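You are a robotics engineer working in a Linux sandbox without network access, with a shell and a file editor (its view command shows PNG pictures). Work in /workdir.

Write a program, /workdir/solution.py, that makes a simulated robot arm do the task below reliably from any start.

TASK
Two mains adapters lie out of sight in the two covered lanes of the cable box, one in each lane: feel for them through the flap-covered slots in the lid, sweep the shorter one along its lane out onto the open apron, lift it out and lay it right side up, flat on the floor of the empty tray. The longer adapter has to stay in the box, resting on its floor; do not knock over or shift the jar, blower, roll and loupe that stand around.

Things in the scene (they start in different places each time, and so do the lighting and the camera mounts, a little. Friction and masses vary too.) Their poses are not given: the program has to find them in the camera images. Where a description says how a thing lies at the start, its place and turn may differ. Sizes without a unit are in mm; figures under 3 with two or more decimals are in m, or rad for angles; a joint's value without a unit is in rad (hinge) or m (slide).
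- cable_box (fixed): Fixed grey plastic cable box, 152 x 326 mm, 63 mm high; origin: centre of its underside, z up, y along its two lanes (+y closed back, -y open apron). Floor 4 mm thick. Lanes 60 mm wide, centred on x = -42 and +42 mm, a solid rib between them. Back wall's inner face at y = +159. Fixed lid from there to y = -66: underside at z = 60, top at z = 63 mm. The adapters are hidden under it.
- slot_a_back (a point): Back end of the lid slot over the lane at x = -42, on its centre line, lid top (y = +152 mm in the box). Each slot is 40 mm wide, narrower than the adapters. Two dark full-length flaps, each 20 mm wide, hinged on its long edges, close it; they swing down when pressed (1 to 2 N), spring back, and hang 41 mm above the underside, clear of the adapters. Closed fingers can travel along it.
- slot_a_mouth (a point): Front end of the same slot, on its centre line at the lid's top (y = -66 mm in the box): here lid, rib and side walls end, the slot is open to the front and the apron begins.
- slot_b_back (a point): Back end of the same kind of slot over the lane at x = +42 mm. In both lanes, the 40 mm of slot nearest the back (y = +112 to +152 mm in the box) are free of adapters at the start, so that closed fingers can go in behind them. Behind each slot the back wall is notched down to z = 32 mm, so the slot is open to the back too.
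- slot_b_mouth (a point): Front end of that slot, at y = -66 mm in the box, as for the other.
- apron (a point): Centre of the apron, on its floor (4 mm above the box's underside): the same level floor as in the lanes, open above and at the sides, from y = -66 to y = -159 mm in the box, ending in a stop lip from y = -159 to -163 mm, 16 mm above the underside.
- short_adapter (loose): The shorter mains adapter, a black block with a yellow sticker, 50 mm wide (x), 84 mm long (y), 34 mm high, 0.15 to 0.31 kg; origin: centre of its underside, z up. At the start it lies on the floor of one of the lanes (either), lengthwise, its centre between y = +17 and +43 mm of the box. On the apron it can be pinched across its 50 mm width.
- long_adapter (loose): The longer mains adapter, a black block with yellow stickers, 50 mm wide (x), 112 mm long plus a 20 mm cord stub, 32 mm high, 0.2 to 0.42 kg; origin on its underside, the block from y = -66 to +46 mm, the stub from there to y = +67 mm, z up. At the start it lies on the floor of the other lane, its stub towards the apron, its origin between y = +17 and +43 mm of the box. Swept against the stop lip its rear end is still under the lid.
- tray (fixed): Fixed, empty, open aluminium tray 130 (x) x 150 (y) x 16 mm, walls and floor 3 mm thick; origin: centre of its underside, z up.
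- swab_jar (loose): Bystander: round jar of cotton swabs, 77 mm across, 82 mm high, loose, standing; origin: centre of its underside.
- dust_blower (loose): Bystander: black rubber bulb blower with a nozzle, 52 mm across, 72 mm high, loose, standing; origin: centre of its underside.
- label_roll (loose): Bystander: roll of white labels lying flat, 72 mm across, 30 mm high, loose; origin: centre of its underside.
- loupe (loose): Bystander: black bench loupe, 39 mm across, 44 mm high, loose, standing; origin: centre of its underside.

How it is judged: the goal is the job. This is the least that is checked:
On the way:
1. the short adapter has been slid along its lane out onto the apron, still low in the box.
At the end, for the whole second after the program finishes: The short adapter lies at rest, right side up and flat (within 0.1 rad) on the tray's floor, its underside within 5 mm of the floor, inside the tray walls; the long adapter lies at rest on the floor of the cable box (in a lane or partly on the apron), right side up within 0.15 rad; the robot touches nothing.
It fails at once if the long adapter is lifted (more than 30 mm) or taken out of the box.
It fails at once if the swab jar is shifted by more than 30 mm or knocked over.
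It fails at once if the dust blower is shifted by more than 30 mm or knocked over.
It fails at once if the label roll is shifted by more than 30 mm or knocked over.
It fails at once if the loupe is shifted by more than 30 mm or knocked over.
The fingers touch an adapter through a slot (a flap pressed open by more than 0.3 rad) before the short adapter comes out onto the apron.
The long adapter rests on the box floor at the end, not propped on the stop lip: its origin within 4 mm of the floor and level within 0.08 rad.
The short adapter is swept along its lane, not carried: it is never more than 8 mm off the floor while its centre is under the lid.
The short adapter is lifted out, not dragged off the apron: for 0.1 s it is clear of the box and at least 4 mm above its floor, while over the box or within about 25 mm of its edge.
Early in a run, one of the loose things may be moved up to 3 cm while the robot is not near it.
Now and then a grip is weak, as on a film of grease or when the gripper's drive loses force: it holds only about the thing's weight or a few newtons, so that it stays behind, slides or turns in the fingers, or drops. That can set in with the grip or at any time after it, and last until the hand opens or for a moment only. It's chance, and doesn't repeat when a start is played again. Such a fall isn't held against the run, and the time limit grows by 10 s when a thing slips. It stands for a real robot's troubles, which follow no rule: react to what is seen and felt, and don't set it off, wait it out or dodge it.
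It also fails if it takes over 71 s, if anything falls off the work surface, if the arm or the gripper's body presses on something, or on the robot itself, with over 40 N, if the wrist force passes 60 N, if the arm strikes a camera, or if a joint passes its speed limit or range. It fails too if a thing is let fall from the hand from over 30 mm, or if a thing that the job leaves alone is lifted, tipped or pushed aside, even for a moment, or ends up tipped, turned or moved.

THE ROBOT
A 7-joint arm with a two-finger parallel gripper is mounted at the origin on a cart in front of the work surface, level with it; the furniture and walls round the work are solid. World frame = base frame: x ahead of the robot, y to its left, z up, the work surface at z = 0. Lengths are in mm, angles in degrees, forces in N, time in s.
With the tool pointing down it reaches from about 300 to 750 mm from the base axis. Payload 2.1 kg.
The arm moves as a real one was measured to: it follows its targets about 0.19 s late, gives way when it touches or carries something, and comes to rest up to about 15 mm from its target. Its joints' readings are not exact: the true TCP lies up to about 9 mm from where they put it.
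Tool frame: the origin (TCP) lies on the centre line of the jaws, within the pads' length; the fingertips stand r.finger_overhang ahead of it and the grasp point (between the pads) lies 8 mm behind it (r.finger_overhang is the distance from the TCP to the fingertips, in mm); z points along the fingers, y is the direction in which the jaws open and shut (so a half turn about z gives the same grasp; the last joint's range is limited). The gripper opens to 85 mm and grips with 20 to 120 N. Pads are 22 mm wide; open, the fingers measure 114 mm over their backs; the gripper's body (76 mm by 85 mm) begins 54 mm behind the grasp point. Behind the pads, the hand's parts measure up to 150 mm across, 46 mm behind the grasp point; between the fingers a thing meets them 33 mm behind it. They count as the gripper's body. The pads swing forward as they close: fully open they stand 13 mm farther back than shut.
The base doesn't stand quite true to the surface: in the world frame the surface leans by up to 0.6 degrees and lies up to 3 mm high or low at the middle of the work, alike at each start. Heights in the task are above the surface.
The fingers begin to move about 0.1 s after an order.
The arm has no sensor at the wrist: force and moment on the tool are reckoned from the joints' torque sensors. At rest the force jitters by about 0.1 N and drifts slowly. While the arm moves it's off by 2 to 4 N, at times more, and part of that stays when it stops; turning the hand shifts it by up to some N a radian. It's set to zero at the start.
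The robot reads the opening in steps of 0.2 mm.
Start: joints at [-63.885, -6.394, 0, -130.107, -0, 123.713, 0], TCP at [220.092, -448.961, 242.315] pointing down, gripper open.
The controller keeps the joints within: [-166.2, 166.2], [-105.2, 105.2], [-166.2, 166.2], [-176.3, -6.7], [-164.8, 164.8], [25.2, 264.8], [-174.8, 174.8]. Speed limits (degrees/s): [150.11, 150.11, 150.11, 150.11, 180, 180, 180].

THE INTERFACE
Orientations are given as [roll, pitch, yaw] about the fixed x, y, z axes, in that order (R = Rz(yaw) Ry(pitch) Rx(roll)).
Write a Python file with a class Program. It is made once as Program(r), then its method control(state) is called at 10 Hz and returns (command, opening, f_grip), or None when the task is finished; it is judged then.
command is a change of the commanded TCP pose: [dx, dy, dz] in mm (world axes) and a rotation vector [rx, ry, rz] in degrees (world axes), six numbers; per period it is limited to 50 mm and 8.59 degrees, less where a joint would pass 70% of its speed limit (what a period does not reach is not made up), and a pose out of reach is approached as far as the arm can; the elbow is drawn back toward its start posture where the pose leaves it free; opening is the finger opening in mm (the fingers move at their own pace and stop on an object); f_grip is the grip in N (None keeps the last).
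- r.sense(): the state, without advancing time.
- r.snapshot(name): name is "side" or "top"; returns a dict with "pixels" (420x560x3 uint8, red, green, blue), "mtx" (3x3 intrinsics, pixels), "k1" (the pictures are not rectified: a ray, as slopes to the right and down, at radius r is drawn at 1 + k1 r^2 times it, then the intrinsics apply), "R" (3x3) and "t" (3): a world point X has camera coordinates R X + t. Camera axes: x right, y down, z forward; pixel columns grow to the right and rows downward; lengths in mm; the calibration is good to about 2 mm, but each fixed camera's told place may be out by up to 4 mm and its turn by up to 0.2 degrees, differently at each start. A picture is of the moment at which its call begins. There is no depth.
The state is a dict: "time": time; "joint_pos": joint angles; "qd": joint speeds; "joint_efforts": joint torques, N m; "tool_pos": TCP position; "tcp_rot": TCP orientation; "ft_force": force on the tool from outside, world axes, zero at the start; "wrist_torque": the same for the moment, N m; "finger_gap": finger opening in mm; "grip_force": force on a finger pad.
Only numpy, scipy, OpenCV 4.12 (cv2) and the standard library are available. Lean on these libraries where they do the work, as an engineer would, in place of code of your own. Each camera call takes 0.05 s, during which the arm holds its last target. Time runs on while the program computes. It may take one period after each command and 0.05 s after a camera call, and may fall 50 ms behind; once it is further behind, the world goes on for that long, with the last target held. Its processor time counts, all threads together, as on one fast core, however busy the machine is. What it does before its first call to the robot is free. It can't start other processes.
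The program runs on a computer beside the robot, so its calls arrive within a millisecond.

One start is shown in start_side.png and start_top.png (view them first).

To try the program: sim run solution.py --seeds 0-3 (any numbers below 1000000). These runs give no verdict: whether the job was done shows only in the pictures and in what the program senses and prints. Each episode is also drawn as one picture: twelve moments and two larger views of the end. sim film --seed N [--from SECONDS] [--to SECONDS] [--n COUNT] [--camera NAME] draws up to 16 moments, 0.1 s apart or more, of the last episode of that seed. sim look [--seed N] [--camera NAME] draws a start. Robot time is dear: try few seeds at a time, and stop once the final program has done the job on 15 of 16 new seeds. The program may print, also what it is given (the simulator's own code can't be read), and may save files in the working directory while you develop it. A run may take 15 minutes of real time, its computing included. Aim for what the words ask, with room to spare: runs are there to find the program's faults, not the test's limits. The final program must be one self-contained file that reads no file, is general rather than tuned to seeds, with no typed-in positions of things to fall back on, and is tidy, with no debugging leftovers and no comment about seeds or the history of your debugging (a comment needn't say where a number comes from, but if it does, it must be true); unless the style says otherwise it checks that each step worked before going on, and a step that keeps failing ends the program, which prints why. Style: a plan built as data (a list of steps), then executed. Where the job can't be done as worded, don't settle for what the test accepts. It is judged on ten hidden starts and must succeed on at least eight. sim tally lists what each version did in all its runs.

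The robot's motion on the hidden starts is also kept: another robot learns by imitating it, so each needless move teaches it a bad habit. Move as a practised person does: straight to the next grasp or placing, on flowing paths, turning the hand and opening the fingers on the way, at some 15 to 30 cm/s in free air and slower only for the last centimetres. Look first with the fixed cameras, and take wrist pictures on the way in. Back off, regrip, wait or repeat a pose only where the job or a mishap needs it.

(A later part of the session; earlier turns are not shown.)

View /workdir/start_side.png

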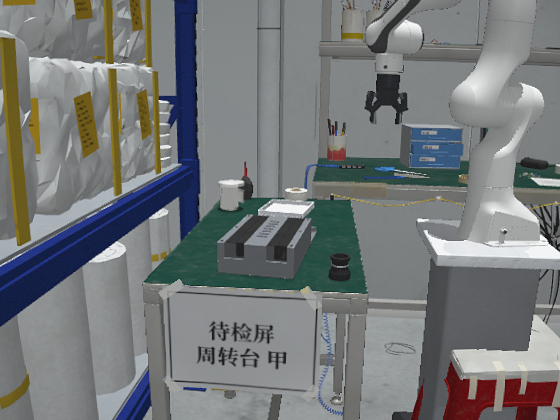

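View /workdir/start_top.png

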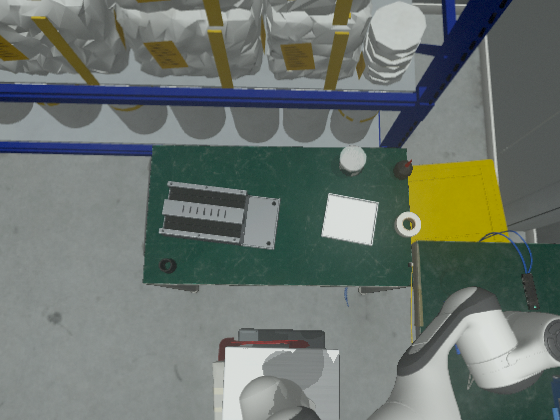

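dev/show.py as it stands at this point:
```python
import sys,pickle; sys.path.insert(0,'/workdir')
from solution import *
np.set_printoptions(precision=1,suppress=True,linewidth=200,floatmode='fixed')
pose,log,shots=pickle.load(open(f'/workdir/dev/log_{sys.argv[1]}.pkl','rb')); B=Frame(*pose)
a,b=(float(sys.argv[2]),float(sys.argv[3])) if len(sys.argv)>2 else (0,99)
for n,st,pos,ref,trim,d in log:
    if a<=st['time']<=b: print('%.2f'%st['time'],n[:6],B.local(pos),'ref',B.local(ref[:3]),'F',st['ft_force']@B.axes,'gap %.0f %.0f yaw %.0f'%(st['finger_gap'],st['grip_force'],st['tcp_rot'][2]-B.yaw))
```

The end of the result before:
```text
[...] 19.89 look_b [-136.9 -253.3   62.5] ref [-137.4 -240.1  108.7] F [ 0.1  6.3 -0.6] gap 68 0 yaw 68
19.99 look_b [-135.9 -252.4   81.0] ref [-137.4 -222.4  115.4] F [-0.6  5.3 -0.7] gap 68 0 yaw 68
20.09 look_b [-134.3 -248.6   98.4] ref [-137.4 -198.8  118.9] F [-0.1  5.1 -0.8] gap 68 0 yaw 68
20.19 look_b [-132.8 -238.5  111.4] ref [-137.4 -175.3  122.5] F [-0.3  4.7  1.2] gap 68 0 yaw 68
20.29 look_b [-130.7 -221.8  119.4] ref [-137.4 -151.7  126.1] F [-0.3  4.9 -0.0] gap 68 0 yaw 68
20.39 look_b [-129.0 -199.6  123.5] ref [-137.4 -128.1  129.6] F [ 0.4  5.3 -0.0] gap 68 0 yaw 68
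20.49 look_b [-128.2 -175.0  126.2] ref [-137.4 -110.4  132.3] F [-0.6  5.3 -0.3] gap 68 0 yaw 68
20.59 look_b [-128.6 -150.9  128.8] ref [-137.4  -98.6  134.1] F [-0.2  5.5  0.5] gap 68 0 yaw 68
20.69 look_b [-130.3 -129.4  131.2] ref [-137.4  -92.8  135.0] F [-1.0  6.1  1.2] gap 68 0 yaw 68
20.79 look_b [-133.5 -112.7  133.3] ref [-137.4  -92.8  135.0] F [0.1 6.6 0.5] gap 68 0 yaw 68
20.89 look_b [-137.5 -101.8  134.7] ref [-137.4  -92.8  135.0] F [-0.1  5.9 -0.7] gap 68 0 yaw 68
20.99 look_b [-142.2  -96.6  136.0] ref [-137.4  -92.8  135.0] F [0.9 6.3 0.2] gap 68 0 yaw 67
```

```bash
cd /workdir; python3 dev/show.py 559_195 3.4 21
```

```text
3.42 enter_ [-51.4  71.3 131.1] ref [-42.0 120.7 106.8] F [ 0.3 -1.0  0.2] gap 0 0 yaw -1
3.52 enter_ [-47.7  88.4 122.3] ref [-42.0 128.3  96.9] F [ 0.6 -0.4  0.8] gap 0 0 yaw -1
3.62 enter_ [-43.5 104.6 112.5] ref [-42.0 132.0  88.3] F [0.0 0.1 0.3] gap 0 0 yaw -1
3.73 enter_ [-40.7 116.8 102.2] ref [-42.0 132.0  81.0] F [-0.1  0.3  0.1] gap 0 0 yaw -1
3.83 enter_ [-39.3 124.9  92.2] ref [-42.0 132.0  74.1] F [-0.5  1.2  0.2] gap 0 0 yaw -1
3.92 enter_ [-39.0 128.8  83.3] ref [-42.0 132.0  67.4] F [0.1 0.6 0.9] gap 0 0 yaw -0
4.03 enter_ [-38.7 129.8  75.9] ref [-42.0 132.0  60.8] F [ 0.6 -0.1 -0.4] gap 0 0 yaw -0
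4.12 enter_ [-38.6 129.9  70.4] ref [-42.0 132.0  54.2] F [-0.1 -0.3  4.2] gap 0 1 yaw -0
4.22 enter_ [-37.7 129.9  67.1] ref [-42.0 132.0  47.6] F [-0.4  0.5  4.7] gap -0 1 yaw -0
4.33 enter_ [-37.2 130.2  63.6] ref [-42.0 132.0  40.9] F [1.0 0.3 4.7] gap -0 1 yaw -0
4.42 enter_ [-37.7 130.6  58.6] ref [-42.0 132.0  36.0] F [0.2 0.8 5.3] gap -0 1 yaw 0
4.53 enter_ [-38.9 130.9  51.1] ref [-42.0 132.0  32.7] F [-0.3  0.8  3.2] gap -0 1 yaw 0
4.62 enter_ [-41.0 130.4  40.8] ref [-42.0 132.0  31.0] F [0.3 0.3 1.6] gap -0 1 yaw 0
4.72 feel_l [-43.5 129.6  27.0] ref [-42.0 130.3  31.0] F [1.3 1.1 0.8] gap -0 1 yaw 0
4.88 feel_l [-43.9 129.6  22.7] ref [-42.0 126.9  31.0] F [1.3 0.3 1.6] gap -0 1 yaw -0
4.97 feel_l [-43.4 129.6  22.3] ref [-42.0 121.7  31.0] F [0.0 0.4 1.1] gap 0 1 yaw -0
5.08 feel_l [-42.8 129.6  23.1] ref [-42.0 114.8  31.0] F [-1.6  2.4 -4.5] gap 0 3 yaw -0
5.17 feel_l [-42.4 129.1  23.7] ref [-42.0 108.0  31.0] F [-1.7  3.4 -3.3] gap -0 2 yaw -0
5.28 feel_l [-40.5 126.6  25.7] ref [-42.0 101.1  31.0] F [-1.7  3.4 -2.3] gap 0 2 yaw -0
5.38 feel_l [-37.9 121.2  29.2] ref [-42.0  94.3  31.0] F [-2.2  3.6 -1.3] gap 0 1 yaw -0
5.47 feel_l [-35.8 114.2  33.0] ref [-42.0  87.4  31.0] F [-0.4  2.8 -1.3] gap 0 1 yaw -0
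5.58 feel_l [-34.9 106.8  35.9] ref [-42.0  80.5  31.0] F [-0.6  3.7 -0.5] gap 0 1 yaw -0
5.67 feel_l [-35.0  99.3  37.5] ref [-42.0  73.7  31.0] F [0.6 4.1 0.5] gap -0 2 yaw -1
5.78 feel_l [-35.6  92.0  38.2] ref [-42.0  66.8  31.0] F [0.5 3.0 0.9] gap -0 1 yaw -1
5.88 feel_l [-36.4  84.3  38.0] ref [-42.0  61.6  31.0] F [0.2 4.2 1.3] gap -0 3 yaw -1
5.97 feel_l [-37.2  77.4  38.0] ref [-42.0  58.2  31.0] F [-0.0  4.7  2.1] gap -0 3 yaw -1
6.08 feel_l [-38.0  70.6  38.0] ref [-42.0  56.5  31.0] F [0.1 5.1 2.5] gap -0 3 yaw -1
6.17 feel_l [-39.2  62.6  38.1] ref [-42.0  65.1  32.8] F [1.0 4.9 3.0] gap -0 3 yaw -0
6.33 feel_l [-40.0  59.6  38.1] ref [-42.0  70.6  36.0] F [2.5 2.7 2.8] gap -0 4 yaw -0
6.42 feel_l [-40.8  60.1  38.1] ref [-42.0  79.1  40.8] F [ 3.5 -3.2  4.5] gap 0 4 yaw -0
6.53 feel_l [-42.5  61.2  38.1] ref [-42.0  90.6  47.0] F [ 2.6 -4.5  3.1] gap 0 4 yaw -0
6.62 feel_l [-45.4  65.3  38.3] ref [-42.0 102.5  53.0] F [ 1.9 -3.3  1.4] gap 0 2 yaw 0
6.72 feel_l [-47.6  73.3  38.8] ref [-42.0 114.5  59.0] F [ 5.7 -5.8 -2.0] gap 0 4 yaw 1
6.83 feel_l [-47.2  80.6  40.1] ref [-42.0 125.7  66.5] F [ 3.6 -6.0 -1.2] gap 0 3 yaw 1
6.92 feel_l [-47.1  91.5  43.2] ref [-42.0 136.2  75.5] F [ 3.1 -5.8 -3.1] gap 0 3 yaw 1
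7.03 feel_l [-46.9 104.2  48.3] ref [-42.0 143.7  83.0] F [ 3.2 -5.9 -4.0] gap 0 4 yaw 1
7.12 feel_l [-46.8 116.7  55.2] ref [-42.0 148.2  89.0] F [ 2.3 -5.3 -4.6] gap 0 4 yaw 1
7.22 feel_l [-47.1 127.4  63.6] ref [-42.0 150.5  92.0] F [ 1.6 -8.3 -8.3] gap 0 7 yaw 0
7.33 enter_ [-44.8 139.7  74.1] ref [-37.8 149.5  92.4] F [-0.4  0.3 -1.2] gap 0 0 yaw 0
7.42 enter_ [-42.8 157.7  88.8] ref [-29.4 147.7  93.2] F [ 0.2  0.3 -0.2] gap 0 0 yaw 0
7.53 enter_ [-42.9 167.4  97.9] ref [-16.8 144.9  94.4] F [-0.4  1.1  1.0] gap 0 0 yaw 0
7.62 enter_ [-40.1 165.7 100.3] ref [ -0.0 141.2  96.0] F [-1.6  1.1  0.1] gap 0 0 yaw -0
7.72 enter_ [-30.9 157.5  99.4] ref [ 16.8 137.5  97.6] F [-1.4  0.9 -1.0] gap 0 0 yaw -0
7.83 enter_ [-16.2 147.3  98.0] ref [ 29.4 134.8  96.8] F [-0.8  0.4  0.4] gap 0 0 yaw -1
7.92 enter_ [  1.7 137.4  97.3] ref [ 37.8 132.9  93.6] F [-0.6  0.0 -0.1] gap 0 0 yaw -1
8.03 enter_ [ 18.6 129.7  96.9] ref [ 42.0 132.0  90.0] F [-0.0  0.4  0.1] gap 0 0 yaw -1
8.12 enter_ [ 31.6 125.5  95.2] ref [ 42.0 132.0  86.0] F [-0.4 -0.1  1.2] gap 0 0 yaw -1
8.22 enter_ [ 39.4 125.0  91.8] ref [ 42.0 132.0  82.3] F [-0.1 -0.7 -0.3] gap 0 0 yaw -1
8.32 enter_ [ 42.6 127.4  87.6] ref [ 42.0 132.0  79.0] F [ 0.4  0.2 -0.4] gap 0 0 yaw -1
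8.43 enter_ [ 43.2 130.4  83.9] ref [ 42.0 132.0  74.1] F [ 1.4 -0.0  0.0] gap 0 0 yaw -1
8.53 enter_ [ 42.7 133.8  81.5] ref [ 42.0 132.0  67.4] F [ 0.1 -0.5 -0.1] gap 0 0 yaw -1
8.62 enter_ [ 41.7 136.3  79.1] ref [ 42.0 132.0  60.8] F [-0.1 -0.6  0.6] gap 0 0 yaw -0
8.72 enter_ [ 40.2 137.2  74.7] ref [ 42.0 132.0  54.2] F [0.3 0.2 0.5] gap 0 0 yaw -0
8.82 enter_ [ 39.9 137.0  69.5] ref [ 42.0 132.0  47.6] F [0.3 0.4 6.6] gap -0 2 yaw -0
8.93 enter_ [ 40.2 136.7  65.1] ref [ 42.0 132.0  40.9] F [2.1 1.3 5.7] gap -0 2 yaw -0
9.03 enter_ [ 41.1 135.4  58.6] ref [ 42.0 132.0  36.0] F [0.8 0.5 4.8] gap -0 2 yaw -0
9.12 enter_ [ 40.4 132.6  48.0] ref [ 42.0 132.0  32.7] F [ 1.4 -0.5  1.5] gap -0 1 yaw -0
9.22 feel_l [ 38.7 128.2  29.5] ref [ 42.0 130.3  31.0] F [0.7 0.3 0.4] gap -0 1 yaw -0
9.38 feel_l [ 39.6 127.3  22.9] ref [ 42.0 127.0  31.0] F [0.5 1.5 2.7] gap -0 0 yaw 0
9.47 feel_l [ 40.5 127.0  21.8] ref [ 42.0 122.0  31.0] F [-0.5  0.5  1.4] gap 0 1 yaw 0
9.57 feel_l [ 41.1 127.2  22.4] ref [ 42.0 115.3  31.0] F [-2.8 -0.2 -2.4] gap 0 2 yaw 0
9.68 feel_l [ 41.1 127.3  23.1] ref [ 42.0 108.6  31.0] F [-3.7  1.3 -5.3] gap 0 3 yaw 0
9.78 feel_l [ 40.4 127.1  23.9] ref [ 42.0 101.9  31.0] F [-3.9  3.2 -6.0] gap 0 3 yaw 0
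9.88 feel_l [ 39.7 126.7  25.4] ref [42.0 95.2 31.0] F [-3.5  5.0 -7.4] gap -0 3 yaw 0
9.97 feel_l [ 39.7 124.6  27.9] ref [42.0 88.5 31.0] F [-2.9  4.5 -5.1] gap -0 3 yaw 0
10.07 feel_l [ 41.3 118.8  31.9] ref [42.0 83.5 31.0] F [-2.5  4.9 -4.1] gap -0 2 yaw 0
10.18 feel_l [ 45.3 108.6  36.7] ref [42.0 80.2 31.0] F [-1.9  3.6 -1.3] gap 0 1 yaw 0
10.28 feel_l [49.3 96.1 40.9] ref [42.0 78.5 31.0] F [-1.1  3.1 -1.1] gap 0 1 yaw -0
10.38 sweep_ [51.5 81.5 43.5] ref [42.0 75.3 31.0] F [-1.7  2.6 -0.2] gap 0 2 yaw -0
10.53 sweep_ [51.1 78.4 43.5] ref [42.0 69.0 31.0] F [0.0 3.5 0.4] gap -0 2 yaw -0
10.62 sweep_ [50.8 78.0 43.4] ref [42.0 59.4 31.0] F [1.5 4.5 1.8] gap -0 2 yaw -0
10.72 sweep_ [50.5 77.3 43.3] ref [42.0 46.7 31.0] F [1.9 6.6 2.9] gap -0 3 yaw -0
10.82 sweep_ [49.7 74.0 43.2] ref [42.0 34.0 31.0] F [0.6 5.4 4.6] gap -0 3 yaw -0
10.93 sweep_ [48.8 66.0 43.2] ref [42.0 21.3 31.0] F [0.7 5.5 5.6] gap -0 4 yaw 0
11.03 sweep_ [48.3 54.1 43.1] ref [42.0  8.6 31.0] F [-0.1  5.4  8.0] gap -0 4 yaw 0
11.12 sweep_ [48.2 40.2 43.0] ref [42.0 -4.1 31.0] F [-0.4  6.8  9.6] gap -0 4 yaw -0
11.22 sweep_ [48.0 25.7 43.0] ref [ 42.0 -16.7  31.0] F [-0.3  5.9 10.9] gap -0 5 yaw -0
11.32 sweep_ [47.8 11.7 43.0] ref [ 42.0 -29.5  31.0] F [ 0.4  5.5 11.2] gap -0 5 yaw -0
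11.43 sweep_ [47.6 -1.5 42.9] ref [ 42.0 -40.1  31.0] F [-0.2  7.2 12.5] gap -0 5 yaw -0
11.53 sweep_ [ 46.0 -16.2  40.1] ref [ 42.0 -48.7  31.0] F [0.8 5.3 6.3] gap -0 3 yaw -0
11.62 sweep_ [ 42.4 -34.1  31.5] ref [ 42.0 -55.2  31.0] F [1.9 4.3 1.6] gap -0 2 yaw -0
11.72 sweep_ [ 39.3 -50.6  23.3] ref [ 42.0 -59.7  31.0] F [1.7 3.2 1.7] gap -0 1 yaw -0
11.82 sweep_ [ 39.0 -61.0  19.2] ref [ 42.0 -64.2  31.0] F [1.3 2.4 1.8] gap -0 0 yaw -0
11.93 sweep_ [ 38.6 -66.4  17.7] ref [ 42.0 -68.8  31.0] F [0.9 2.6 2.3] gap -0 0 yaw -0
12.03 sweep_ [ 37.9 -67.4  17.9] ref [ 42.0 -73.2  31.0] F [1.8 5.9 0.1] gap -0 2 yaw -0
12.12 sweep_ [ 37.5 -67.5  18.3] ref [ 42.0 -77.8  31.0] F [ 3.3  6.2 -2.4] gap -0 2 yaw -0
12.22 sweep_ [ 37.4 -67.7  18.7] ref [ 42.0 -82.2  31.0] F [ 3.4  7.3 -2.6] gap -0 3 yaw -0
12.32 sweep_ [ 37.5 -68.0  19.6] ref [ 42.0 -86.7  31.0] F [ 2.9  8.6 -3.2] gap -0 4 yaw 0
12.43 sweep_ [ 37.4 -68.3  20.8] ref [ 42.0 -91.2  31.0] F [ 2.6 11.0 -4.9] gap -0 5 yaw 0
12.53 sweep_ [ 37.7 -66.5  22.4] ref [ 42.0 -64.0  28.8] F [ 1.3 12.5 -2.8] gap -0 6 yaw 0
12.62 sweep_ [ 37.5 -66.6  25.1] ref [ 42.0 -58.2  28.3] F [-0.1 11.0 -5.4] gap -0 8 yaw 0
12.72 sweep_ [ 37.2 -65.7  25.5] ref [ 42.0 -49.2  29.4] F [ 1.5 -2.5 -3.5] gap -0 3 yaw 0
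12.82 sweep_ [ 36.8 -65.4  25.5] ref [ 42.0 -37.0  32.2] F [ 1.8 -5.3 -2.7] gap -0 2 yaw 0
12.93 sweep_ [ 36.7 -64.4  25.8] ref [ 42.0 -23.9  38.7] F [ 1.9 -7.9 -3.2] gap -0 2 yaw 0
13.03 sweep_ [ 36.5 -62.2  26.6] ref [ 42.0 -10.9  45.2] F [  2.2 -10.4  -5.2] gap -0 3 yaw 0
13.12 sweep_ [ 36.0 -58.1  28.2] ref [42.0  2.1 51.7] F [  1.3 -15.4  -7.1] gap 0 5 yaw 0
13.22 sweep_ [ 35.8 -54.8  29.7] ref [42.0 15.2 58.2] F [  1.0 -19.3 -10.1] gap 0 8 yaw 0
13.32 sweep_ [ 35.7 -51.6  30.9] ref [42.0 27.2 66.1] F [  1.2 -25.2 -11.9] gap 0 11 yaw 0
13.43 sweep_ [ 35.6 -47.7  32.1] ref [42.0 45.0 31.6] F [ -0.3 -32.5 -15.7] gap 0 15 yaw -0
13.53 sweep_ [ 35.3 -44.5  33.5] ref [42.0 47.5 30.6] F [ -3.6 -35.9 -12.3] gap 0 19 yaw -0
13.62 sweep_ [ 37.9 -28.3  32.4] ref [42.0 51.2 29.1] F [-0.7 -7.6 -1.5] gap 0 2 yaw -0
13.72 sweep_ [42.3 18.6 33.2] ref [42.0 52.5 28.2] F [-0.1 -0.1 -0.5] gap 0 1 yaw 0
13.82 sweep_ [41.2 53.9 31.2] ref [42.0 49.9 28.4] F [1.2 0.4 0.4] gap 0 1 yaw 1
13.93 sweep_ [40.1 68.9 27.1] ref [42.0 43.6 29.7] F [0.3 0.7 0.3] gap 0 1 yaw 1
14.03 sweep_ [41.5 70.1 24.0] ref [42.0 39.0 32.9] F [-2.0  2.0 -0.3] gap -0 1 yaw 1
14.12 sweep_ [46.1 67.4 23.8] ref [42.0 39.8 37.0] F [-2.6  4.1 -1.3] gap -0 1 yaw 1
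14.22 sweep_ [50.3 61.1 24.5] ref [42.0 46.0 41.9] F [-8.0  6.0 -1.7] gap -0 1 yaw 0
14.32 sweep_ [50.0 55.8 26.3] ref [42.0 57.6 47.7] F [-3.3  5.3 -3.2] gap 0 1 yaw 0
14.43 sweep_ [50.0 53.5 29.1] ref [42.0 69.2 53.5] F [ 2.0  3.5 -9.6] gap 0 4 yaw -0
14.53 sweep_ [50.8 54.2 30.7] ref [42.0 80.8 59.3] F [  1.0  -2.2 -14.2] gap 0 6 yaw -0
14.62 sweep_ [51.2 54.8 32.2] ref [42.0 99.4 31.7] F [  4.4  -4.8 -19.5] gap 0 11 yaw -0
14.72 sweep_ [51.2 54.9 33.5] ref [ 42.0 101.9  30.7] F [  6.0  -9.3 -20.9] gap 0 16 yaw 0
14.82 sweep_ [50.6 55.5 31.9] ref [ 42.0 105.7  29.2] F [  0.9 -14.6   2.1] gap 0 4 yaw -0
14.93 sweep_ [48.9 72.5 31.3] ref [ 42.0 106.9  28.1] F [ 1.4 -3.3 -0.2] gap 0 1 yaw -0
15.03 sweep_ [43.4 97.5 29.3] ref [ 42.0 104.3  28.0] F [ 0.8 -1.7 -0.1] gap 0 1 yaw 0
15.12 sweep_ [ 38.8 115.5  26.4] ref [42.0 97.8 28.7] F [ 5.5 -3.5  1.8] gap 0 0 yaw 1
15.22 sweep_ [ 39.8 119.6  25.2] ref [42.0 93.2 31.6] F [1.5 0.5 1.9] gap -0 0 yaw 1
15.32 sweep_ [ 40.8 118.6  25.5] ref [42.0 94.2 35.5] F [-2.2  4.3 -1.2] gap -0 2 yaw 1
15.43 sweep_ [ 42.5 116.4  25.9] ref [ 42.0 100.8  40.5] F [-1.3  4.3 -1.0] gap -0 2 yaw 0
15.53 sweep_ [ 45.0 112.7  27.4] ref [ 42.0 113.1  46.6] F [-2.3  3.4 -2.0] gap -0 1 yaw 0
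15.62 sweep_ [ 46.8 109.9  31.2] ref [ 42.0 125.3  52.7] F [-0.3  1.5 -4.9] gap 0 2 yaw -0
15.72 sweep_ [ 48.0 111.1  38.2] ref [ 42.0 137.5  58.8] F [ 0.4 -2.3 -5.3] gap 0 2 yaw -0
15.82 sweep_ [ 49.6 115.9  47.9] ref [ 42.0 148.9  66.4] F [ 1.4 -1.7 -4.8] gap 0 3 yaw 0
15.93 sweep_ [ 50.4 122.5  56.8] ref [ 42.0 159.6  75.5] F [ 4.3 -3.6 -5.2] gap 0 4 yaw 0
16.02 sweep_ [ 51.5 125.8  62.9] ref [ 42.0 167.1  83.0] F [ 7.9 -7.5 -8.1] gap 0 8 yaw 0
16.12 sweep_ [ 52.6 126.3  66.3] ref [ 42.0 171.6  89.0] F [  8.4 -10.2  -8.7] gap 0 10 yaw 0
16.23 pinch [ 53.1 127.2  70.4] ref [ 41.9 168.7  92.0] F [ 10.0 -14.5  -7.4] gap 0 12 yaw 0
16.38 pinch [ 52.1 137.9  77.2] ref [ 41.7 158.3  92.0] F [ 1.9 -1.9 -1.1] gap 0 0 yaw -0
16.48 pinch [ 42.1 161.4  87.2] ref [ 41.3 142.6  92.0] F [1.0 0.7 0.4] gap 0 0 yaw -1
16.57 pinch [ 32.7 177.4  94.1] ref [ 40.9 121.8  92.0] F [-2.1  2.3  0.5] gap 0 0 yaw -3
16.68 pinch [ 28.5 177.6  96.6] ref [ 40.5 101.0  92.0] F [-0.4  2.8 -0.5] gap 0 0 yaw -6
16.77 pinch [ 32.4 161.7  96.6] ref [40.0 80.2 92.0] F [-1.1  2.7 -0.3] gap 0 0 yaw -11
16.88 pinch [ 40.7 135.8  95.4] ref [39.6 59.4 92.0] F [0.1 1.2 0.2] gap 0 0 yaw -17
16.98 pinch [ 48.4 106.1  94.0] ref [39.1 38.6 92.0] F [ 1.0  1.0 -1.4] gap 0 0 yaw -23
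17.07 pinch [52.7 77.5 92.7] ref [38.7 17.8 92.0] F [1.2 0.0 0.6] gap 0 0 yaw -30
17.18 pinch [52.7 52.1 92.0] ref [38.3 -3.0 92.0] F [ 0.7 -0.8 -0.4] gap 13 0 yaw -36
17.27 pinch [49.5 30.2 91.7] ref [ 37.8 -23.8  92.0] F [ 1.2  0.5 -0.1] gap 28 0 yaw -42
17.38 pinch [44.6 10.9 91.7] ref [ 37.4 -44.7  92.0] F [ 0.3 -0.3 -0.6] gap 43 0 yaw -49
17.48 pinch [39.3 -7.3 91.9] ref [ 36.9 -65.5  92.0] F [ 0.4 -1.0 -1.0] gap 58 0 yaw -55
17.57 pinch [ 35.0 -26.0  92.2] ref [ 36.5 -86.3  92.0] F [ 0.4 -0.0 -0.0] gap 72 0 yaw -61
17.68 pinch [ 32.2 -46.0  92.4] ref [  36.2 -101.9   88.8] F [-0.1 -0.1 -0.3] gap 80 0 yaw -67
17.77 pinch [ 31.0 -67.7  92.5] ref [  35.9 -112.3   82.2] F [-0.6 -0.8  0.5] gap 80 0 yaw -74
17.88 pinch [ 30.6 -88.5  91.8] ref [  35.8 -117.5   72.5] F [ 0.1 -0.2  0.1] gap 80 0 yaw -80
17.98 pinch [  28.6 -105.6   87.3] ref [  35.8 -117.5   62.8] F [-0.3 -1.0  1.3] gap 80 0 yaw -84
18.07 pinch [  24.1 -117.7   77.6] ref [  35.8 -117.5   56.2] F [-0.8 -1.2  0.8] gap 80 0 yaw -87
18.18 pinch [  22.1 -123.2   67.2] ref [  35.8 -117.5   53.0] F [-0.2 -1.4  0.3] gap 80 0 yaw -88
18.27 pinch [  24.8 -120.9   60.5] ref [  35.8 -117.5   53.0] F [-0.1 -1.2  0.4] gap 80 0 yaw -89
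18.38 pinch [  27.9 -115.7   57.4] ref [  35.8 -117.5   53.0] F [-0.9 -0.2  0.4] gap 80 0 yaw -88
18.48 pinch [  29.7 -111.8   56.3] ref [  35.8 -117.5   53.0] F [-1.0 -1.3 -0.1] gap 80 0 yaw -88
18.57 pinch [  31.4 -110.1   56.1] ref [  35.8 -117.5   53.0] F [-0.8 -0.6 -0.6] gap 80 0 yaw -88
18.68 pinch [  32.9 -110.4   55.9] ref [  35.8 -117.5   51.2] F [-0.1 -1.7 -0.0] gap 80 0 yaw -89
18.77 pinch [  34.2 -111.8   55.6] ref [  35.8 -117.5   47.8] F [-1.1 -0.1 -0.6] gap 80 0 yaw -89
18.88 pinch [  35.6 -113.2   55.1] ref [  35.8 -117.5   42.5] F [-0.5 -0.2  0.1] gap 80 0 yaw -89
18.98 pinch [  37.1 -114.0   53.9] ref [  35.8 -117.5   35.5] F [-1.1  0.1  0.4] gap 80 0 yaw -89
19.07 pinch [  37.7 -114.6   50.7] ref [  35.8 -117.5   30.2] F [-0.6 -0.9 -0.1] gap 80 0 yaw -89
19.18 pinch [  37.5 -115.1   45.0] ref [  35.8 -117.5   26.8] F [-0.9 -0.0 -0.2] gap 80 0 yaw -89
19.27 pinch [  36.5 -115.9   37.4] ref [  35.8 -117.5   25.0] F [-0.1 -1.1  0.4] gap 80 0 yaw -89
19.38 pinch [  35.1 -116.7   29.7] ref [  35.8 -117.5   25.0] F [ 0.2 -0.6 -0.6] gap 80 0 yaw -89
19.48 pinch [  34.0 -117.6   23.7] ref [  35.8 -117.5   25.0] F [ 0.0 -0.5 -0.9] gap 80 0 yaw -89
19.57 pinch [  33.4 -118.2   20.5] ref [  35.8 -117.5   25.0] F [-1.3 -0.9 -0.2] gap 80 0 yaw -89
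19.68 pinch [  33.7 -118.2   20.3] ref [  35.8 -117.5   25.0] F [-1.5 -1.0 -0.1] gap 67 0 yaw -89
19.77 pinch [  35.7 -117.4   21.6] ref [  35.8 -117.5   25.0] F [ 0.0 -1.1 -0.1] gap 53 0 yaw -89
19.88 carry [  38.6 -116.5   23.9] ref [  35.8 -117.5   28.6] F [ 0.0 -1.0 -3.2] gap 49 65 yaw -89
19.98 carry [  38.7 -116.2   24.0] ref [  35.8 -117.5   35.8] F [-0.6 -0.7 -4.0] gap 49 65 yaw -89
20.07 carry [  38.9 -116.0   24.4] ref [  35.8 -117.5   46.5] F [-1.0 -1.4 -4.7] gap 49 65 yaw -89
20.18 carry [  39.1 -116.0   26.7] ref [  35.8 -117.5   57.2] F [-0.7 -1.3 -4.7] gap 49 65 yaw -89
20.27 carry [  37.4 -116.7   30.8] ref [  35.8 -117.5   64.4] F [-0.4 -0.9 -4.4] gap 49 65 yaw -89
20.38 carry [  35.5 -117.2   38.2] ref [  35.8 -117.5   68.0] F [ 0.2 -0.8 -4.7] gap 49 65 yaw -89
20.48 carry [  34.7 -116.9   48.3] ref [  35.8 -117.5   68.0] F [ 0.7 -0.8 -3.7] gap 49 65 yaw -90
20.57 carry [  34.1 -116.2   58.3] ref [  36.0 -122.4   68.0] F [-0.6 -1.5 -3.7] gap 49 65 yaw -90
20.68 carry [  33.8 -115.8   65.7] ref [  36.2 -132.3   68.0] F [-0.3 -0.2 -2.8] gap 49 65 yaw -90
20.77 carry [  33.7 -118.3   69.2] ref [  36.6 -147.0   68.0] F [-0.2  0.1 -2.8] gap 49 65 yaw -89
20.88 carry [  34.3 -126.1   69.8] ref [  37.1 -166.7   68.0] F [-0.6  0.3 -3.1] gap 49 65 yaw -89
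20.98 carry [  36.1 -138.9   69.6] ref [  37.7 -186.4   68.0] F [ 0.1  0.6 -3.4] gap 49 65 yaw -88
```

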